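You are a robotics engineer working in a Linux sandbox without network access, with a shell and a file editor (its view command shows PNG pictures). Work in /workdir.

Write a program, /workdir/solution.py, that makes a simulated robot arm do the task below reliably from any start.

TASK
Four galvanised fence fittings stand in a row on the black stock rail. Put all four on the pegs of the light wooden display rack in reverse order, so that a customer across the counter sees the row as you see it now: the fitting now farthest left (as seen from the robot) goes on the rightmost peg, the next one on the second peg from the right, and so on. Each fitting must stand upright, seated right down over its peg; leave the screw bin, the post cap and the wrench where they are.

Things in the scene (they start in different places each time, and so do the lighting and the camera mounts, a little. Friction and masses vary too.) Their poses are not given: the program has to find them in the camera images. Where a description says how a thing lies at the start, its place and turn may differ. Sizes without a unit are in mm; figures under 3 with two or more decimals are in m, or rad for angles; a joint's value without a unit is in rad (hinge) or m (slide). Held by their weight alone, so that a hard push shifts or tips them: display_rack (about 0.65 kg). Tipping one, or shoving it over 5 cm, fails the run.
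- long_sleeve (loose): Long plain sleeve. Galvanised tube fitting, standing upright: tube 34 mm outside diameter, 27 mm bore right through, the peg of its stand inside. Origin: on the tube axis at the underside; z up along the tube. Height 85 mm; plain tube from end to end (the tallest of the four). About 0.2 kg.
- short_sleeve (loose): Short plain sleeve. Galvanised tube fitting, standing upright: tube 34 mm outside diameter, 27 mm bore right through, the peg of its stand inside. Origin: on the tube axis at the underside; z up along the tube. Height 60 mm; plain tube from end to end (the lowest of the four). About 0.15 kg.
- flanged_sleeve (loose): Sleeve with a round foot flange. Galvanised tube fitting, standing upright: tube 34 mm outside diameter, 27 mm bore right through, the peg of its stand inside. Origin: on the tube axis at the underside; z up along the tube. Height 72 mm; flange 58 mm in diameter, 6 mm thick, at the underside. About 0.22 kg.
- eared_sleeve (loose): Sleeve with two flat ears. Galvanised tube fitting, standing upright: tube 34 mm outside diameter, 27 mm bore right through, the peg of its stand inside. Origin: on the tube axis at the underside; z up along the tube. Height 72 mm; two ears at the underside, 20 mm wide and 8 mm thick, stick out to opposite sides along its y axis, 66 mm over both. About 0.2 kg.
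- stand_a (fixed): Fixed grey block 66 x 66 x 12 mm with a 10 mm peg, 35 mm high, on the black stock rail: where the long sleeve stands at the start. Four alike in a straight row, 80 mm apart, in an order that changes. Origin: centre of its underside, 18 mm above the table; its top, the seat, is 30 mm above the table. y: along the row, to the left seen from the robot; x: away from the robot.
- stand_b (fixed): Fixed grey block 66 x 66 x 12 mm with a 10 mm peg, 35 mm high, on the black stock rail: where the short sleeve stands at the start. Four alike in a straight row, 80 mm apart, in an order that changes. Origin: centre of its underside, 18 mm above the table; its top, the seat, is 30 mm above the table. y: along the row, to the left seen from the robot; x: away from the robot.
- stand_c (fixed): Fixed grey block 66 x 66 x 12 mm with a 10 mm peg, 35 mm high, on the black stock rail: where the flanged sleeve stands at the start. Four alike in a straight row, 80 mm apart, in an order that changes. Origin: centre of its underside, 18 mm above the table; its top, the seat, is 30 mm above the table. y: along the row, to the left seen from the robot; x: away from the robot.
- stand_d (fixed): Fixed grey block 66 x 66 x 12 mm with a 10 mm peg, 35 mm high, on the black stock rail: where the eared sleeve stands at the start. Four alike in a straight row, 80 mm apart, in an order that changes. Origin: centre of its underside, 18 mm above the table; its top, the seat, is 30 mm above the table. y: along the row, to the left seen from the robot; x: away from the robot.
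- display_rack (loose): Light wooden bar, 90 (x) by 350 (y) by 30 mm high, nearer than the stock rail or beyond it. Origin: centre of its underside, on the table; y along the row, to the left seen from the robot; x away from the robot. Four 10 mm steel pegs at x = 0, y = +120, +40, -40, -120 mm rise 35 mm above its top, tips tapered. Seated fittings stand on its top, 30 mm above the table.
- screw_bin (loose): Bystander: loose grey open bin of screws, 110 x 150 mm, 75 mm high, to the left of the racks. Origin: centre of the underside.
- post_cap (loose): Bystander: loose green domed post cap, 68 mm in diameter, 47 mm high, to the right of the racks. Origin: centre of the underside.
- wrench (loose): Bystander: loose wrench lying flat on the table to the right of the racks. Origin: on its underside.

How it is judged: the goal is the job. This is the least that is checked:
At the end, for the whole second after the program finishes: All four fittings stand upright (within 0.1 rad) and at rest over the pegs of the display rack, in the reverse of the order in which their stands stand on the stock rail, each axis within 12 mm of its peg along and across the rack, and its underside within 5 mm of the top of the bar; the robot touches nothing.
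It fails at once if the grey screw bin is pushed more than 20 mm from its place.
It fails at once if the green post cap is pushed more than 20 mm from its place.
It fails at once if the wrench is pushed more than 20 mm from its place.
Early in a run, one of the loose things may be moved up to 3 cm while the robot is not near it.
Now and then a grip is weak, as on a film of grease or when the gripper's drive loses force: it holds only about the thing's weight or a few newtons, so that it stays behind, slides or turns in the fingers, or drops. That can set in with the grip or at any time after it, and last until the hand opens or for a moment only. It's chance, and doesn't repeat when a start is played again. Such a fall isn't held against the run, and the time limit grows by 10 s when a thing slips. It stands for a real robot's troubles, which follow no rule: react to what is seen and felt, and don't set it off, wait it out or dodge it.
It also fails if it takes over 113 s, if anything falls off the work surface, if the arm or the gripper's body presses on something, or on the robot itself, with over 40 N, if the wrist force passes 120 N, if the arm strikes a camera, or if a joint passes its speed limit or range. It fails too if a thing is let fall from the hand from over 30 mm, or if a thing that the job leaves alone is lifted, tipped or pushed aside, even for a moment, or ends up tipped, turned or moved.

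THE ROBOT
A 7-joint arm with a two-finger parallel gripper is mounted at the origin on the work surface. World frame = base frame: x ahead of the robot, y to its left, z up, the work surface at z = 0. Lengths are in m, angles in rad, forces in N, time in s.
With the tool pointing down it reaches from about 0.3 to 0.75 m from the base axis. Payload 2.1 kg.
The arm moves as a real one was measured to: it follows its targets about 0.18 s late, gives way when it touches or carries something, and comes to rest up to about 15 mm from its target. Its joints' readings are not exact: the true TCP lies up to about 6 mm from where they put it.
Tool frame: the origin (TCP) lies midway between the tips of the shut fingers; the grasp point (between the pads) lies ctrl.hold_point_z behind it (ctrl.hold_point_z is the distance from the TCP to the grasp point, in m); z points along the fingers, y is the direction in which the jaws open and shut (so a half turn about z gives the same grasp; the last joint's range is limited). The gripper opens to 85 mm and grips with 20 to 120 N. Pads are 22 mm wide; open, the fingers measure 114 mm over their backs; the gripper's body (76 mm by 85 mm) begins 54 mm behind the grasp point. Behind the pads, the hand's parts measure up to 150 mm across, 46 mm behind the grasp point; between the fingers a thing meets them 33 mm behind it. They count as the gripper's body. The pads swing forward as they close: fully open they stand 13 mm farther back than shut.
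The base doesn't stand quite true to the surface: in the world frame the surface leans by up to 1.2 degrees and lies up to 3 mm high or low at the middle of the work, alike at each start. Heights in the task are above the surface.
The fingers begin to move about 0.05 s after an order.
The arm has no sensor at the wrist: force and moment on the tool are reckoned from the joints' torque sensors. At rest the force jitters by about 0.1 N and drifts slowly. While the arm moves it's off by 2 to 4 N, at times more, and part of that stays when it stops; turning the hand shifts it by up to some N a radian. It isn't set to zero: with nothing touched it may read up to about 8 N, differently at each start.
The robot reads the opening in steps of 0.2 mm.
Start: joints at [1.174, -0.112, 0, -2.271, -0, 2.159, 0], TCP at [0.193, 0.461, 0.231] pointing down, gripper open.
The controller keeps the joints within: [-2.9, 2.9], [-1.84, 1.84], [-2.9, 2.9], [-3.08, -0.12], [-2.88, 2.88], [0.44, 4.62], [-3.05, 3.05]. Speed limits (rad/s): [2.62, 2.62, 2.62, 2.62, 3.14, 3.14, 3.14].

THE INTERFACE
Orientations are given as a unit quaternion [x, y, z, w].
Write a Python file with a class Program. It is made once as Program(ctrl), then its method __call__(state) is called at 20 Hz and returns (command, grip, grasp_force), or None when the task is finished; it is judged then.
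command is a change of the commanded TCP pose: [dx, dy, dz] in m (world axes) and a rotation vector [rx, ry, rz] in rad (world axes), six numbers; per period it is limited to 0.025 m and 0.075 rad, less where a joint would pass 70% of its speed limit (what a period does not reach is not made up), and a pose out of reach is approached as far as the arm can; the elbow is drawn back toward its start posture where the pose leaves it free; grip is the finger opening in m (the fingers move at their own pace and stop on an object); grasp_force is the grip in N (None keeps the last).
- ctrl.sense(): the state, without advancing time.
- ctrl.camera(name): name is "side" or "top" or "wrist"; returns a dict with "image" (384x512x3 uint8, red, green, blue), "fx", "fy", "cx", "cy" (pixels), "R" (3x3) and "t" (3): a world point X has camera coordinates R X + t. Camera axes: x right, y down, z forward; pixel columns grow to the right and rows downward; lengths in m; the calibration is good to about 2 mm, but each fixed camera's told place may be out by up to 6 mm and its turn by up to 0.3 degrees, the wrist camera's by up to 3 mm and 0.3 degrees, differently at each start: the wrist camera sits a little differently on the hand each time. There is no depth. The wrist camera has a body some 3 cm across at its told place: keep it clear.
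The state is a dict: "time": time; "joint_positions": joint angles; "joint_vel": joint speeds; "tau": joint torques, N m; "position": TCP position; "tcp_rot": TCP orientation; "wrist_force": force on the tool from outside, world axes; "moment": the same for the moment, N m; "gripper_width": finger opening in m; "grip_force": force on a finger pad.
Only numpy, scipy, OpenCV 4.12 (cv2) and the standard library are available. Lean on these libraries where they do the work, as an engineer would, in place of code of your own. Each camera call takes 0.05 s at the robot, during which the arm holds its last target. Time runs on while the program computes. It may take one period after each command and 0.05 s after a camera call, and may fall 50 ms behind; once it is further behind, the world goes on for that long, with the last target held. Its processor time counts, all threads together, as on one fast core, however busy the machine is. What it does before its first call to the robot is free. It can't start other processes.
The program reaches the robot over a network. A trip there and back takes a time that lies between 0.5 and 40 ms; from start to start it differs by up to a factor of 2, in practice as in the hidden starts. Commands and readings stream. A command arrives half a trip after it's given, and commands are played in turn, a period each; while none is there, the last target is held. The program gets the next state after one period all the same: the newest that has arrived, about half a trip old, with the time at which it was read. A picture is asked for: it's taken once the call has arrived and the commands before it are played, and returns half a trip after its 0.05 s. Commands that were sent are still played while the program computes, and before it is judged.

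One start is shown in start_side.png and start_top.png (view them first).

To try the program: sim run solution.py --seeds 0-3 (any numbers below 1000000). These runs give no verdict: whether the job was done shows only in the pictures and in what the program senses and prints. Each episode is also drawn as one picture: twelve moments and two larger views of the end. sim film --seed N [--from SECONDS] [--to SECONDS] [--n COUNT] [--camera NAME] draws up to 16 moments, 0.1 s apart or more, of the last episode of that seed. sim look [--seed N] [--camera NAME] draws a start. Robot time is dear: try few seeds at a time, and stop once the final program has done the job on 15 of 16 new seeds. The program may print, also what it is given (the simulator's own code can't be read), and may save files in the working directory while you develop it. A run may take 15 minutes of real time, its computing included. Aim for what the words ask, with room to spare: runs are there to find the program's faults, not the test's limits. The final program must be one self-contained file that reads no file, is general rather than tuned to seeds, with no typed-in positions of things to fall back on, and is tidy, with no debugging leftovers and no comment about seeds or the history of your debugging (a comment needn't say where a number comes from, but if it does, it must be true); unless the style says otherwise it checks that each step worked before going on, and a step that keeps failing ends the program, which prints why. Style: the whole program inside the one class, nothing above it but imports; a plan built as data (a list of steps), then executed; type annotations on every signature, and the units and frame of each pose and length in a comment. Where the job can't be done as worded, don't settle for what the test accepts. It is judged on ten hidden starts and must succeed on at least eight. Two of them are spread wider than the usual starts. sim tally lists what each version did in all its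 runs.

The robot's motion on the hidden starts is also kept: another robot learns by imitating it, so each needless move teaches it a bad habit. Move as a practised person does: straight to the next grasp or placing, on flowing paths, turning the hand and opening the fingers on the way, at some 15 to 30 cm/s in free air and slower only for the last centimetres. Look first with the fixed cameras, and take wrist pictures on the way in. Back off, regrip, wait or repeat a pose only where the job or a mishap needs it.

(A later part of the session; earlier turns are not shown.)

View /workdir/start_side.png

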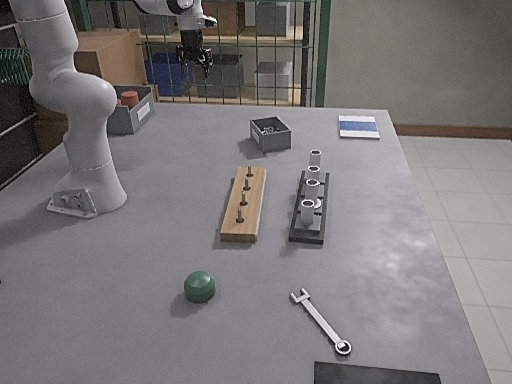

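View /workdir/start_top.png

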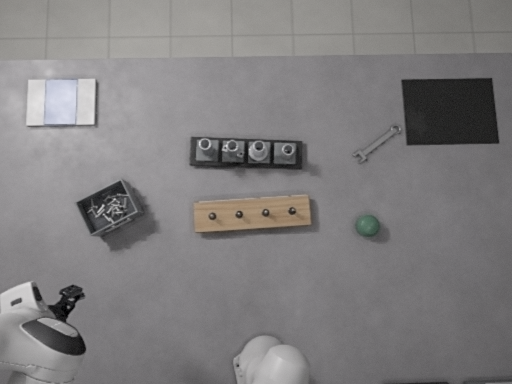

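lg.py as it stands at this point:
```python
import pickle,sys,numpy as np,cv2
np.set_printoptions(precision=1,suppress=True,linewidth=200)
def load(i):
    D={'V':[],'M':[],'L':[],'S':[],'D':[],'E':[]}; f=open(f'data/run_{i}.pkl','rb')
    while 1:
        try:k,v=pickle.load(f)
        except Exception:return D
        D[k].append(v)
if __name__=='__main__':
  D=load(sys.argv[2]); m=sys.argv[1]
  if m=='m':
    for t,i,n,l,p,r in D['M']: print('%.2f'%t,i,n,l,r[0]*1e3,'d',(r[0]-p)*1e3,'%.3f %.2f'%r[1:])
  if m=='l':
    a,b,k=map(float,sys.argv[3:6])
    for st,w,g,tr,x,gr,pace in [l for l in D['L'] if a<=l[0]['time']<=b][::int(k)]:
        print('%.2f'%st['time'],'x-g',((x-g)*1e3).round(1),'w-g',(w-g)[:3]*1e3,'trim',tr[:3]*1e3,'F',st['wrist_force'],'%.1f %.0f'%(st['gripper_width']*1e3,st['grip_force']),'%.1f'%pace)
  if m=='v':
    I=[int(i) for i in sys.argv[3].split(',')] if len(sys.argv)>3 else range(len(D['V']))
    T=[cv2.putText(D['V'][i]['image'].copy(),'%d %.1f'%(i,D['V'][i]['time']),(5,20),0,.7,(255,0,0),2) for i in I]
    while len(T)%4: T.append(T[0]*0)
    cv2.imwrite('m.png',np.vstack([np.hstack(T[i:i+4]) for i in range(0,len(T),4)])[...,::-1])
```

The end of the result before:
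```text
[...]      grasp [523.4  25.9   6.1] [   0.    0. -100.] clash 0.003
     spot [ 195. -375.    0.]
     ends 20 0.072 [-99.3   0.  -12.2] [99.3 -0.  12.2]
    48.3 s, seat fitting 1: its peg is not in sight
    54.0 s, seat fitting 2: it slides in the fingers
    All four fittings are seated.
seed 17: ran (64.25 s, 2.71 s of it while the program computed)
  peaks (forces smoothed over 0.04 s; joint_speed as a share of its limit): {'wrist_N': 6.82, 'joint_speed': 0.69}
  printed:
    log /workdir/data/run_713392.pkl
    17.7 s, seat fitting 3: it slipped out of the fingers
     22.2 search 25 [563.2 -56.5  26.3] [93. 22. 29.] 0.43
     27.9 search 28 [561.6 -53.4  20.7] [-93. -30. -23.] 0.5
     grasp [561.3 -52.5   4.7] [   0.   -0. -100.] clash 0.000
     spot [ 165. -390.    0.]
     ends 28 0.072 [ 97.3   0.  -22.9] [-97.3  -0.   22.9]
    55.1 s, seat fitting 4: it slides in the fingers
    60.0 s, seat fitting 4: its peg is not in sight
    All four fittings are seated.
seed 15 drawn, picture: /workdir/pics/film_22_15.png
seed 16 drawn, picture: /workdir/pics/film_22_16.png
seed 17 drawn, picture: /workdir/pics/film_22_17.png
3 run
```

```bash
cd /workdir; cat > mv.py <<'E'
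from lg import *
T=[]
for a in sys.argv[1:]:
    i,l=a.split(':'); V=load(i)['V']
    T+=[cv2.putText(V[int(k)]['image'].copy(),'%s %s %.1f'%(i,k,V[int(k)]['time']),(5,20),0,.6,(255,0,0),2) for k in l.split(',')]
while len(T)%4: T.append(T[0]*0)
cv2.imwrite('m.png',np.vstack([np.hstack(T[i:i+4]) for i in range(0,len(T),4)])[...,::-1])
E
python3 mv.py 975698:13,18,19,25,26 315161:7,11,18,20,22,26,27 713392:27,28,30,34; python3 lg.py l 975698 19.6 21 3; python3 lg.py l 975698 33.5 39.7 5; python3 lg.py m 315161 | awk '$1>44&&$1<58'; python3 lg.py l 315161 53 57 2;python3 lg.py m 713392 | awk '$1>53';  python3 lg.py l 713392 54 57 2
```

View /workdir/m.png

```text
19.61 x-g [  2.7  -1.5  92.6  -2.1   0.8 312.6] w-g [ 0.  0. 74.] trim [ 6.2 -3.5 -3.7] F [-0.8 -2.9  1.6] 50.0 0 1.0
19.76 x-g [  3.1  -1.6  84.7  -1.6   0.6 164. ] w-g [ 0.   0.  50.3] trim [ 4.9 -2.8 -4. ] F [ 0.4 -4.2  1.3] 50.0 0 1.0
19.91 x-g [ 2.1 -1.6 69.6 -3.7 -1.7 77.4] w-g [ 0.   0.  30.5] trim [ 3.8 -2.2 -4.2] F [-0.3 -3.   1.8] 50.0 0 1.0
20.06 x-g [ -0.3  -1.5  46.7 -12.   -4.5  50.7] w-g [ 0.   0.  15.4] trim [ 3.6 -1.4 -4.3] F [-0.  -2.3  0.3] 50.0 0 1.0
20.21 x-g [ -0.5   0.5  25.2 -15.1  -4.8  43.7] w-g [ 0.   0.  25.2] trim [ 3.9 -1.4 -4.1] F [ 1.2  0.3 19.7] 50.0 9 1.0
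20.36 x-g [  2.8   1.4  21.6  -3.9 -11.   38.6] w-g [ 0.   0.  25.2] trim [ 2.9 -1.9 -4.1] F [-0.1 -2.8  0.2] 50.0 0 1.0
20.51 x-g [ 1.4 -0.5 21.2 -0.2 -7.9 27.2] w-g [ 0.   0.  25.2] trim [ 2.  -2.  -4.1] F [ 0.9 -3.8  2.7] 50.0 0 1.0
20.66 x-g [ 0.7 -1.6 21.3  4.7 -5.2 16.6] w-g [ 0.   0.  25.2] trim [ 1.7 -1.4 -4.1] F [-0.1 -4.7  2.5] 50.0 0 1.0
20.81 x-g [ 1.2 -0.6 21.   9.4 -1.5 10. ] w-g [ 0.   0.  25.2] trim [ 1.3 -1.  -4.1] F [ 0.1 -4.5  1.1] 50.0 0 1.0
20.96 x-g [ 2.1  1.2 20.5 13.5  2.1  5.8] w-g [ 0.   0.  25.2] trim [ 0.5 -1.2 -4.1] F [-1.9 -4.8  1.2] 50.0 0 1.0
33.51 x-g [  283.     37.7    72.7   247.9  -197.2 -1684.1] w-g [265.7  36.8 142.8] trim [ 1.9 -4.5 -1.2] F [-0.8 -3.7 -1.3] 31.9 59 1.0
33.76 x-g [  268.7    36.6   138.8   222.6  -179.4 -1520.8] w-g [223.3  30.9 166.1] trim [-0.7 -3.4 -0.9] F [ 0.  -1.9 -1.6] 31.9 59 1.0
34.01 x-g [  230.9    24.5   163.7   183.5  -149.3 -1295.6] w-g [179.7  24.9 169.4] trim [-0.8 -1.7 -0.7] F [-0.1 -2.9 -1.5] 31.9 59 1.0
34.26 x-g [  186.9    18.7   162.9   145.2  -113.2 -1051.5] w-g [137.5  19.  169.4] trim [-0.7 -0.5 -0.3] F [ 0.4 -2.9 -1.3] 31.9 59 1.0
34.51 x-g [ 144.3   15.7  162.6  109.8  -76.6 -803.9] w-g [ 93.9  13.  169.4] trim [-0.6 -0.1  0.1] F [ 0.3 -2.7 -1.9] 31.9 59 1.0
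34.76 x-g [  99.6   11.4  164.5   76.2  -40.  -557.5] w-g [ 44.7   6.2 161.7] trim [-0.5  0.   0.3] F [ 2.  -1.7 -2.1] 31.9 59 1.0
35.01 x-g [  51.3    4.   157.4   40.7  -14.3 -313.7] w-g [  6.1   0.8 120.4] trim [-0.4  0.1  0.2] F [ 0.2 -1.7 -0.9] 31.9 59 1.0
35.33 x-g [  2.6   2.6 103.9   7.4   0.9 -83.1] w-g [ 0.   0.  58.9] trim [ 0.7 -0.1  0.3] F [-1.3 -1.7 -1.7] 31.9 59 1.0
35.58 x-g [  0.5   8.9  63.   12.4   0.8 -20.2] w-g [ 0.   0.  30.5] trim [ 2.6 -4.6  0.5] F [ 1.   0.3 -2.2] 31.9 59 1.0
35.83 x-g [-1.2  8.  30.8 17.2  0.3  1.8] w-g [ 0.   0.  12.4] trim [  2.6 -10.6   1. ] F [-0.5 -0.7 -2.1] 31.9 59 1.0
36.08 x-g [-2.2  2.9 13.6 11.5  0.9  0.6] w-g [0.  0.  0.9] trim [  4.3 -14.2   1.7] F [-0.1 -0.6 -2.7] 31.9 59 1.0
36.33 x-g [-0.  -0.3  3.7  7.9 -0.2 -0.5] w-g [0.  0.  3.7] trim [  4.8 -14.6   1.8] F [-1.3 -2.3  3.4] 31.9 60 1.0
36.58 x-g [  -4.1   -3.4  -13.2 -866.7  695.4   -1.3] w-g [-4.1  0.1 -9.7] trim [  4.3 -13.    0.8] F [-0.1 -1.1  1. ] 56.4 0 1.0
36.83 x-g [   0.8   -5.1  -12.8 -843.   669.   -12.1] w-g [-3.4  0.1 -8.1] trim [ 2.4 -9.8  0.7] F [ 0.2 -0.2  1.1] 66.0 0 1.0
37.08 x-g [   2.7   -6.7  -12.1 -658.2  538.2  -66. ] w-g [-3.   0.1 -7. ] trim [-3.2 -5.5  3. ] F [ 1.  -0.6  1.7] 66.0 0 1.0
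37.33 x-g [ -10.3   -4.7   -7.8 -467.7  392.4 -109.4] w-g [-2.5  0.1 -6. ] trim [-2.  -0.6  4.1] F [-0.3 -1.1  2.3] 66.0 0 1.0
37.58 x-g [ -13.7   10.6   -1.1 -284.9  253.6    6. ] w-g [-1.9  0.1 -4.6] trim [ 6.  -4.3  3. ] F [ 0.1 -1.6  2. ] 66.0 0 1.0
37.83 x-g [  -4.1    6.3    4.9 -107.2  104.2   21. ] w-g [0. 0. 0.] trim [  9.9 -10.6  -1.9] F [ 0.9 -1.   2.5] 66.0 0 1.0
38.08 x-g [ -3.3  -4.2  -4.3 -38.1  42.9  13.6] w-g [0. 0. 0.] trim [12.1 -9.8 -1.9] F [-0.3 -1.7  2.4] 66.0 0 1.0
38.33 x-g [  5.8  -2.1  -3.  -29.1  31.8  17.8] w-g [ 0.  0. -7.] trim [10.4 -7.6 -1.9] F [-0.1 -1.6  1.9] 66.0 0 1.0
38.58 x-g [  3.9  -1.7  -5.8 -21.8  20.6  13. ] w-g [  0.   0. -14.] trim [ 6.5 -6.3 -1.9] F [-1.6 -0.2  2.6] 66.0 0 1.0
38.83 x-g [ -1.    0.7 -13.5  -9.3  12.7   7.7] w-g [  0.   0. -21.] trim [ 6.1 -5.9 -1.9] F [-0.8 -1.3  2.7] 66.0 0 1.0
39.08 x-g [ -0.7   4.3 -19.    2.1   9.3   8.2] w-g [  0.   0. -28.] trim [ 6.8 -8.1 -1.9] F [ 0.5 -1.1  2.2] 66.0 0 1.0
39.33 x-g [  0.2   2.2 -24.2   2.7   6.4   7.2] w-g [  0.   0. -35.] trim [  6.9 -10.5  -1.9] F [-0.6 -1.3  2.8] 66.0 0 1.0
39.58 x-g [ -0.3   0.4 -31.3   1.9   5.1   4.8] w-g [  0.    0.  -31.3] trim [  6.9 -11.1  -1.9] F [ 0.3 -0.3  2.5] 66.0 0 1.0
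44.67 23 _pick 60 [  1.7   1.2 -36.2] d [ 2.2 -0.2  0. ] 0.000 0.49
46.48 25 _see_peg 208 [ 456.  -117.2   31.8] d [-5.   2.8  0. ] 0.155 0.23
46.48 25 _see_peg 32 [ 451.  -122.2   31.8] d [-5. -5.  0.] 0.155 0.00
46.48 25 _see_peg 32 [ 451.  -122.2   31.8] d [-5. -5.  0.] 0.155 0.00
46.48 25 _see_peg 32 [ 458.5 -116.2   31.8] d [2.5 1.  0. ] 0.155 0.24
46.48 25 _see_peg 32 [ 457.7 -118.    31.8] d [ 1.7 -0.8  0. ] 0.155 0.19
46.48 25 _see_peg 208 [ 456.  -117.2   31.8] d [-5.   2.8  0. ] 0.155 0.23
46.48 25 _see_peg 32 [ 451.  -122.2   31.8] d [-5. -5.  0.] 0.155 0.00
46.48 25 _see_peg 32 [ 451.  -122.2   31.8] d [-5. -5.  0.] 0.155 0.00
46.48 25 _see_peg 32 [ 458.5 -116.2   31.8] d [2.5 1.  0. ] 0.155 0.24
46.48 25 _see_peg 32 [ 457.7 -118.    31.8] d [ 1.7 -0.8  0. ] 0.155 0.19
46.86 26 _see_peg 208 [ 458.  -118.7   31.8] d [-3.   1.3  0. ] 0.165 0.22
46.86 26 _see_peg 32 [ 453.  -123.7   31.8] d [-5. -5.  0.] 0.165 0.00
46.86 26 _see_peg 32 [ 455.  -115.5   31.8] d [-3.   3.2  0. ] 0.165 0.16
46.86 26 _see_peg 32 [ 456.8 -123.4   31.8] d [-1.2 -4.7  0. ] 0.165 0.16
46.86 26 _see_peg 32 [ 461.7 -119.7   31.8] d [ 3.7 -1.   0. ] 0.165 0.13
46.86 26 _see_peg 208 [ 458.  -118.7   31.8] d [-3.   1.3  0. ] 0.165 0.22
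46.86 26 _see_peg 32 [ 453.  -123.7   31.8] d [-5. -5.  0.] 0.165 0.00
46.86 26 _see_peg 32 [ 455.  -115.5   31.8] d [-3.   3.2  0. ] 0.165 0.16
46.86 26 _see_peg 32 [ 456.8 -123.4   31.8] d [-1.2 -4.7  0. ] 0.165 0.16
46.86 26 _see_peg 32 [ 461.7 -119.7   31.8] d [ 3.7 -1.   0. ] 0.165 0.13
48.33 27 _see_peg 208 [ 458.2 -119.4   31.8] d [-2.8  0.7  0. ] 0.148 0.23
48.33 27 _see_peg 32 [ 463.2 -116.5   31.8] d [5.  2.8 0. ] 0.148 0.07
48.33 27 _see_peg 32 [ 453.2 -120.9   31.8] d [-5.  -1.5  0. ] 0.148 0.04
48.33 27 _see_peg 32 [ 463.2 -124.4   31.8] d [ 5. -5.  0.] 0.148 0.09
48.33 27 _see_peg 32 [ 457.3 -119.5   31.8] d [-0.8 -0.2  0. ] 0.148 0.78
48.33 27 _see_peg 32 [ 457.3 -119.5   31.8] d [-0.8 -0.2  0. ] 0.000 0.78
48.47 28 _see_peg 208 [ 458.  -119.4   31.8] d [0.7 0.2 0. ] 0.155 0.24
48.47 28 _see_peg 32 [ 457.  -119.    31.8] d [-1.   0.3  0. ] 0.155 0.04
48.47 28 _see_peg 32 [ 453.  -121.4   31.8] d [-5. -2.  0.] 0.155 0.11
48.47 28 _see_peg 32 [ 463.  -124.4   31.8] d [ 5. -5.  0.] 0.155 0.09
48.47 28 _see_peg 32 [ 457.3 -119.5   31.8] d [-0.7 -0.2  0. ] 0.155 0.78
48.47 28 _see_peg 32 [ 457.3 -119.5   31.8] d [-0.7 -0.2  0. ] 0.000 0.78
50.40 29 _see_seated 60 [ 458.1 -120.5  100.8] d [ 0.7 -1.   0.7] 0.000 0.51
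51.88 30 _see_on_stand 96 [650.4  17.3  32.7] d [-2.2  0.4 -0.7] -0.050 0.74
51.88 30 _see_on_stand 60 [653.9  19.4 104. ] d [ 3.6  2.2 -0.7] 0.000 0.86
52.11 31 _see_on_stand 96 [650.9  17.1  32.7] d [ 0.5 -0.2  0. ] -0.050 0.75
52.11 31 _see_on_stand 60 [654.   19.1 104. ] d [ 3.2  2.  -0.7] 0.000 0.84
53.04 32 _pick 60 [  2.3   0.8 -36.9] d [ 2.2 -0.3  0. ] 0.000 0.60
54.49 34 _see_on_stand 96 [651.   17.1  32.7] d [0.2 0.  0. ] -0.050 0.77
54.49 34 _see_on_stand 60 [658.8  20.1 104. ] d [ 7.8  3.  -0.7] 0.000 0.83
54.62 35 _see_on_stand 96 [650.9  17.1  33.3] d [-0.1 -0.   0.7] -0.050 0.78
54.62 35 _see_on_stand 60 [658.8  19.9 104.7] d [ 7.8  2.8 -0.7] 0.000 0.84
54.76 36 _see_on_stand 96 [650.9  17.1  33.3] d [0. 0. 0.] -0.050 0.78
54.76 36 _see_on_stand 60 [658.8  19.9 104.7] d [ 7.8  2.8 -0.7] 0.000 0.84
55.78 37 _pick 60 [  2.9   0.7 -39.9] d [ 2.7 -0.2  0. ] 0.000 0.51
57.05 39 _see_peg 176 [447.5 -39.4  28.2] d [2. 1. 0.] 0.148 0.46
57.05 39 _see_peg 32 [447.9 -38.2  28.2] d [0.3 1.2 0. ] 0.148 0.15
57.05 39 _see_peg 32 [447.  -38.6  28.2] d [-0.5  0.8  0. ] 0.148 0.75
57.05 39 _see_peg 32 [447.4 -39.9  28.2] d [-0.2 -0.5  0. ] 0.148 0.74
57.05 39 _see_peg 64 [448.2 -40.5  32.1] d [ 0.7 -1.1  3.9] 0.148 0.74
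57.38 40 _see_peg 176 [448.4 -38.7  32.1] d [0.2 1.8 0. ] 0.165 0.28
57.38 40 _see_peg 32 [447.9 -39.7  32.1] d [-0.5 -1.   0. ] 0.165 0.01
57.38 40 _see_peg 32 [445.2 -41.2  32.1] d [-3.2 -2.5  0. ] 0.165 0.26
57.38 40 _see_peg 32 [448.1 -38.9  32.1] d [-0.3 -0.2  0. ] 0.165 0.38
57.38 40 _see_peg 176 [448.4 -38.7  32.1] d [0.2 1.8 0. ] 0.165 0.28
57.38 40 _see_peg 32 [447.9 -39.7  32.1] d [-0.5 -1.   0. ] 0.165 0.01
57.38 40 _see_peg 32 [445.2 -41.2  32.1] d [-3.2 -2.5  0. ] 0.165 0.26
57.38 40 _see_peg 32 [448.1 -38.9  32.1] d [-0.3 -0.2  0. ] 0.165 0.38
53.04 x-g [ 209.8   61.7    3.8    0.2    0.9 -196.2] w-g [207.8  61.9   4.6] trim [ 9.1 -3.5  0.3] F [ 2.7  0.  -0.1] 33.3 60 1.0
53.22 x-g [ 210.1   60.6    3.5   -2.8    1.  -197.1] w-g [207.8  61.9  23. ] trim [ 8.2 -3.   0.5] F [1.6 1.  1.8] 32.2 27 1.0
53.32 x-g [ 210.4   60.6    3.9   -3.6    0.3 -196.8] w-g [207.8  61.9  45. ] trim [ 7.5 -2.6  0.9] F [ 1.4  0.7 -1. ] 32.2 27 1.0
53.42 x-g [ 212.1   60.8    7.7   -5.2   -3.5 -196.2] w-g [206.9  61.6  68.4] trim [ 6.4 -2.3  1.4] F [ 2.2  0.5 -0.6] 32.2 24 1.0
53.52 x-g [ 5.9 -1.3 17.9 -8.4 -5.2  2.2] w-g [-3.4 -1.  73.9] trim [ 4.9 -2.   1.7] F [ 1.3 -0.2 -2. ] 32.2 15 1.0
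53.69 x-g [  5.   -3.2  61.1 -17.7  -7.6   1.8] w-g [-2.6 -0.8 61.1] trim [ 2.1 -1.1  1.9] F [ 1.  -0.9  2.1] 18.2 0 1.0
53.79 x-g [  4.8  -3.7  79.2 -22.1 -15.4   1.6] w-g [-2.6 -0.8 61.1] trim [ 0.1 -0.3  1.9] F [ 1.6 -0.3  3.7] 8.5 0 1.0
53.89 x-g [  3.6  -2.8  79.4 -20.3 -14.    1.1] w-g [-2.6 -0.8 61.1] trim [-1.8  0.3  1.9] F [2.8 0.1 1.5] 23.3 0 1.0
53.99 x-g [ -0.8  -1.9  72.1 -15.7  -0.9   0.1] w-g [-2.6 -0.8 72.1] trim [-2.6  0.7  1.9] F [2.8 0.4 2.5] 38.2 0 1.0
54.09 x-g [ -4.1  -1.3  66.1 -12.1   9.5  -1. ] w-g [-2.6 -0.8 72.1] trim [-2.3  0.8  1.9] F [ 1.9 -0.2  1.5] 53.0 0 1.0
54.19 x-g [ -4.3  -1.1  65.8 -10.5   9.9  -2.8] w-g [-2.6 -0.8 72.1] trim [-1.8  0.9  1.9] F [ 1.2 -0.2  1.4] 65.7 0 1.0
54.29 x-g [-3.7 -1.  67.8 -9.7  6.6 -4.6] w-g [-2.6 -0.8 72.1] trim [-1.5  1.   1.9] F [ 1.2 -0.4  1.2] 66.0 0 1.0
54.39 x-g [-3.2 -1.  69.5 -9.2  4.1 -6.2] w-g [-2.6 -0.8 72.1] trim [-1.3  1.1  1.9] F [ 1.4 -0.8  1.6] 66.0 0 1.0
54.49 x-g [-0.4  1.1 69.5 -8.6  3.  -6.6] w-g [ 0.1  1.2 70.4] trim [-1.1  1.1  2.1] F [ 1.8 -0.9  1.1] 66.0 0 1.0
54.76 x-g [-8.1 -1.5 69.5 -6.7  2.8 -3.6] w-g [-4.4 -0.9 38.6] trim [-0.7  1.1  1.9] F [ 2.2 -1.3  1.4] 66.0 0 1.0
54.93 x-g [-7.9 -1.5 66.4 -6.1  3.6 -1.8] w-g [-2.  -0.4 19.2] trim [0.3 1.3 0.8] F [ 0.6 -0.2  2.9] 66.0 0 1.0
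55.03 x-g [-6.5 -1.  57.  -5.   1.7 -2. ] w-g [-0.8 -0.1 10.5] trim [1.  1.3 0. ] F [1.9 0.4 3.8] 66.0 0 1.0
55.13 x-g [-4.7 -0.3 38.6 -2.7  1.6 -2. ] w-g [-0.3 -0.1  3.3] trim [ 1.6  1.2 -0.6] F [2.5 0.8 2.1] 66.0 0 1.0
55.23 x-g [-4.3  0.1 19.  -0.6  5.2 -1.9] w-g [-0.1 -0.   0. ] trim [ 2.2  1.1 -0.7] F [ 2.5 -0.1  0.8] 66.0 0 1.0
55.33 x-g [-4.4  0.2  4.1  0.6  7.7 -2.1] w-g [-0.1 -0.   0. ] trim [ 3.1  0.9 -0.7] F [ 1.5 -0.3  0.7] 66.0 0 1.0
55.43 x-g [-4.1  0.  -3.6  0.5  7.5 -2.4] w-g [-0.1 -0.   0. ] trim [ 4.1  0.9 -0.7] F [ 1.7 -0.   0.4] 66.0 0 1.0
55.53 x-g [-3.4 -0.3 -4.8 -0.5  5.4 -2.6] w-g [-0.1 -0.   0. ] trim [ 5.   0.9 -0.7] F [1.3 0.4 1.7] 56.5 0 1.0
55.63 x-g [-2.  -0.3 -3.7 -1.3  2.5 -2.8] w-g [-0.1 -0.   0. ] trim [ 5.6  1.  -0.7] F [1.7 0.5 1.4] 41.6 0 1.0
55.73 x-g [-0.1 -0.3 -2.1 -2.1 -1.6 -3.3] w-g [-0.1 -0.   0. ] trim [ 5.7  1.1 -0.7] F [2.9 0.7 0.4] 31.9 61 1.0
55.92 x-g [ 212.4   63.2    3.7   -0.2   -1.  -202.2] w-g [212.5  63.3  19.8] trim [5.7 1.1 0.4] F [1.5 0.2 1.4] 31.9 62 1.0
56.02 x-g [ 212.5   63.3    3.8   -0.3   -1.2 -202.1] w-g [212.4  63.3  38.5] trim [5.7 1.1 1.4] F [ 0.9  0.3 -0.9] 31.9 62 1.0
56.12 x-g [ 213.2   63.4    6.1    0.1   -1.7 -201.6] w-g [212.3  63.3  63.3] trim [5.5 1.1 2. ] F [ 0.4  0.3 -3.3] 31.9 61 1.0
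56.22 x-g [ 213.4   63.5   15.6    0.6    1.9 -201.2] w-g [208.2  62.1  82.9] trim [5.3 1.  2.5] F [-0.5  0.2 -2.9] 31.9 61 1.0
56.40 x-g [ 214.6   62.6   56.6   -1.9   -1.  -194.6] w-g [182.4  54.4 107. ] trim [4.1 0.7 2.7] F [ 3.   0.5 -1.3] 31.9 61 1.0
56.50 x-g [ 214.7   61.7   80.5   -4.5  -11.3 -190.8] w-g [158.   47.1 114. ] trim [3.1 0.2 2.6] F [2.5 0.  0.1] 31.9 61 1.0
56.60 x-g [ 208.9   59.1   96.6   -7.1  -13.1 -178. ] w-g [132.2  39.4 116.3] trim [ 2.4 -0.3  2.4] F [4.7 0.1 0.1] 31.9 61 1.0
56.70 x-g [ 192.5   52.8  106.9  -11.1   -7.3 -159.7] w-g [106.3  31.7 116.3] trim [ 2.  -0.6  2.3] F [ 4.  -0.3  0.1] 31.9 61 1.0
56.80 x-g [ 167.9   44.1  112.5  -13.2    7.  -139.7] w-g [ 80.4  24.  116.3] trim [ 1.9 -0.9  2.2] F [ 2.7  1.  -0.1] 31.9 61 1.0
56.90 x-g [ 140.9   34.7  114.6  -14.3   18.1 -118. ] w-g [ 54.7  16.3 114.2] trim [ 1.9 -1.   2.1] F [4.  0.2 0.8] 31.9 61 1.0
57.00 x-g [113.7  25.6 114.3 -15.2  24.  -95.5] w-g [ 29.9   8.9 107.6] trim [ 1.9 -1.1  2.1] F [ 1.8 -0.5  0.8] 31.9 61 1.0
53.11 37 _see_on_stand 96 [ 465.5 -223.1   26.7] d [-0.3  2.7 -3.3] -0.040 0.66
53.11 37 _see_on_stand 60 [ 465.5 -223.8  100.7] d [-0.  -0.7  2. ] 0.000 0.83
54.12 38 _pick 60 [  1.9   0.7 -37. ] d [ 2.3 -0.3  0. ] 0.000 0.49
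55.56 40 _see_on_stand 96 [ 465.7 -223.5   28. ] d [ 0.2 -0.4  1.3] -0.040 0.66
55.56 40 _see_on_stand 60 [ 466.2 -224.1  102. ] d [ 0.5 -0.7  2. ] 0.000 0.83
55.67 41 _see_on_stand 96 [ 465.5 -224.    28.7] d [-0.2 -0.5  0.7] -0.044 0.65
55.67 41 _see_on_stand 60 [ 466.1 -224.5  102.7] d [ 0.6 -0.5  2. ] 0.000 0.83
55.80 42 _see_on_stand 96 [ 465.5 -223.8   28.7] d [0.  0.2 0. ] -0.040 0.67
55.80 42 _see_on_stand 60 [ 466.1 -224.5  102.7] d [ 0.6 -0.7  2. ] 0.000 0.82
56.77 43 _pick 60 [  2.1  -0.2 -39. ] d [ 1.3 -0.8  0. ] 0.000 0.52
58.25 45 _see_peg 112 [647.9  22.4  31. ] d [1.7 1.3 0. ] 0.038 0.29
58.25 45 _see_peg 32 [647.4  22.   31. ] d [-0.5 -0.3  0. ] 0.038 0.42
58.25 45 _see_peg 112 [647.9  22.4  31. ] d [1.7 1.3 0. ] 0.038 0.29
58.25 45 _see_peg 32 [647.4  22.   31. ] d [-0.5 -0.3  0. ] 0.038 0.42
58.62 46 _see_peg 112 [647.7  22.7  31. ] d [1.5 1.7 0. ] 0.046 0.49
58.62 46 _see_peg 32 [647.4  22.7  31. ] d [-0.3  0.   0. ] 0.046 0.43
58.62 46 _see_peg 112 [647.7  22.7  31. ] d [1.5 1.7 0. ] 0.046 0.49
58.62 46 _see_peg 32 [647.4  22.7  31. ] d [-0.3  0.   0. ] 0.046 0.43
60.03 47 _see_peg 112 [648.1  19.9  31. ] d [ 1.8 -1.2  0. ] 0.046 0.65
60.03 47 _see_peg 32 [648.4  20.   31. ] d [0.3 0.2 0. ] 0.046 0.66
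60.03 47 _see_peg 32 [648.6  20.   31. ] d [0.5 0.2 0. ] 0.000 0.66
60.15 48 _see_peg 112 [648.1  19.9  31. ] d [-0.5 -0.2  0. ] 0.046 0.66
60.15 48 _see_peg 32 [648.6  19.9  31. ] d [0.5 0.  0. ] 0.046 0.66
60.15 48 _see_peg 32 [648.6  19.9  31. ] d [0.5 0.  0. ] 0.000 0.66
61.82 49 _see_seated 60 [648.2  18.7 107. ] d [-0.4 -1.2  1.3] 0.000 0.56
54.02 x-g [ 0.6  0.5  0.3 -2.7  0.2  4.7] w-g [ 0. -0.  0.] trim [0.9 0.7 1.2] F [ 2.7  0.8 -0. ] 40.3 0 1.0
54.12 x-g [-180.  -242.5   -2.3   -0.5   -2.3  -94.6] w-g [-181.2 -242.8   -1.3] trim [0.6 0.6 1.1] F [ 2.9  0.4 -0.4] 31.9 60 1.0
54.29 x-g [-180.1 -242.4   -2.6   -0.1   -1.9  -94.9] w-g [-181.2 -242.7   15.6] trim [0.2 0.5 1.2] F [ 2.7  0.7 -0.1] 31.9 61 1.0
54.39 x-g [-179.9 -242.5   -2.2   -0.5   -2.6  -95. ] w-g [-181.3 -242.6   36.9] trim [-0.2  0.4  1.7] F [ 2.6  0.7 -1.7] 32.5 6 1.0
54.49 x-g [-179.5 -242.9    2.4   -1.6   -4.8  -95.5] w-g [-180.8 -242.    61.8] trim [-0.6  0.4  2.1] F [ 3.   0.4 -3.5] 32.5 5 1.0
54.59 x-g [ 1.6 -0.1 18.9 -3.3 -4.5  2.6] w-g [ 1.8  2.8 74. ] trim [-1.1  0.5  2.4] F [ 3.4  0.6 -3.3] 32.5 4 1.0
54.76 x-g [ 4.2  1.  59.8 -1.7 -9.3  5.1] w-g [ 1.4  2.2 59.8] trim [-2.1  0.9  2.5] F [ 3.2 -0.4  1. ] 19.0 0 1.0
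54.86 x-g [  5.6   1.5  76.5  -7.  -19.2   6.6] w-g [ 1.4  2.2 59.8] trim [-3.3  1.1  2.5] F [3.4 0.2 0.9] 11.7 0 1.0
54.96 x-g [  4.6   1.9  76.3  -6.1 -18.1   6.5] w-g [ 1.4  2.2 59.8] trim [-4.4  1.2  2.5] F [ 2.3  0.2 -0.7] 26.4 0 1.0
55.06 x-g [ 0.9  3.4 70.   1.4 -7.2  6. ] w-g [ 1.4  2.2 70. ] trim [-4.5  1.   2.5] F [ 2.9 -0.  -2. ] 41.5 0 1.0
55.16 x-g [-1.4  4.1 65.1  6.8  0.9  5.5] w-g [ 1.4  2.2 70. ] trim [-3.8  0.5  2.5] F [ 2.6  0.7 -1.6] 56.2 0 1.0
55.26 x-g [-1.5  4.  64.8  7.1  1.4  5.1] w-g [ 1.4  2.2 70. ] trim [-3.  -0.   2.5] F [ 2.1  0.2 -0.7] 66.0 0 1.0
55.36 x-g [-1.3  3.8 65.5  6.4  0.3  5. ] w-g [ 1.4  2.2 70. ] trim [-2.2 -0.5  2.5] F [ 1.7 -0.4 -0.8] 66.0 0 1.0
55.46 x-g [-1.3  3.7 65.8  6.1 -0.2  4.8] w-g [ 1.4  2.2 70. ] trim [-1.4 -0.9  2.5] F [ 2.2 -0.4 -0.9] 66.0 0 1.0
55.56 x-g [-1.7  3.3 66.6  6.  -0.3 -1.1] w-g [ 0.9  1.8 69.7] trim [-0.7 -1.3  3. ] F [ 2.3 -0.2 -1.2] 66.0 0 1.0
55.80 x-g [-1.3  4.  64.6  5.1 -1.7 -1. ] w-g [ 0.3  1.6 39.8] trim [ 0.4 -2.1  3.7] F [ 1.8 -0.1 -0.8] 66.0 0 1.0
55.97 x-g [-1.1  3.6 63.4  4.7 -2.1 -1.6] w-g [ 0.2  0.8 21.3] trim [ 1.  -2.8  2.9] F [ 2.   0.4 -0. ] 66.0 0 1.0
56.07 x-g [ 0.7  2.1 56.7  1.6 -5.3 -2.6] w-g [ 0.1  0.4 12.6] trim [ 1.1 -3.1  2.1] F [2.9 0.5 1.4] 66.0 0 1.0
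56.17 x-g [ 1.7  0.4 41.2  0.4 -4.5 -4.1] w-g [0.  0.2 5.2] trim [ 0.7 -3.   1.4] F [ 2.9 -0.3 -0.1] 66.0 0 1.0
56.27 x-g [ 1.2 -0.4 23.8  2.7  1.1 -5.2] w-g [-0.  0. -0.] trim [ 0.4 -2.7  1.1] F [ 3.2  0.8 -1.4] 66.0 0 1.0
56.37 x-g [ 0.7 -0.6  9.9  4.5  5.4 -5.6] w-g [-0.  0. -0.] trim [ 0.2 -2.4  1.1] F [ 2.6  0.6 -1.5] 66.0 0 1.0
56.47 x-g [ 0.8 -0.7  1.4  4.7  6.5 -5.4] w-g [-0.  0. -0.] trim [-0.  -2.2  1.1] F [ 3.1  0.2 -1.8] 66.0 0 1.0
56.57 x-g [ 1.4 -0.7 -1.4  3.8  5.2 -4.9] w-g [-0.  0. -0.] trim [-0.3 -2.   1.1] F [ 2.7 -0.2 -1.8] 55.3 0 1.0
56.67 x-g [ 2.1 -0.7 -1.3  2.5  3.1 -4.5] w-g [-0.  0. -0.] trim [-0.9 -1.8  1.1] F [ 2.6  0.1 -1.6] 40.3 0 1.0
56.77 x-g [-178.5 -244.3   -0.3    0.4    1.9  -97.3] w-g [-181.1 -243.4    2.6] trim [-1.6 -1.5  1.3] F [ 3.5 -0.5 -2.2] 31.9 59 1.0
56.93 x-g [-178.6 -244.3   -0.4    0.6    1.7  -97.5] w-g [-181.  -243.5   19.4] trim [-2.6 -1.2  2.1] F [ 2.6 -0.3 -0.6] 31.9 59 1.0
```

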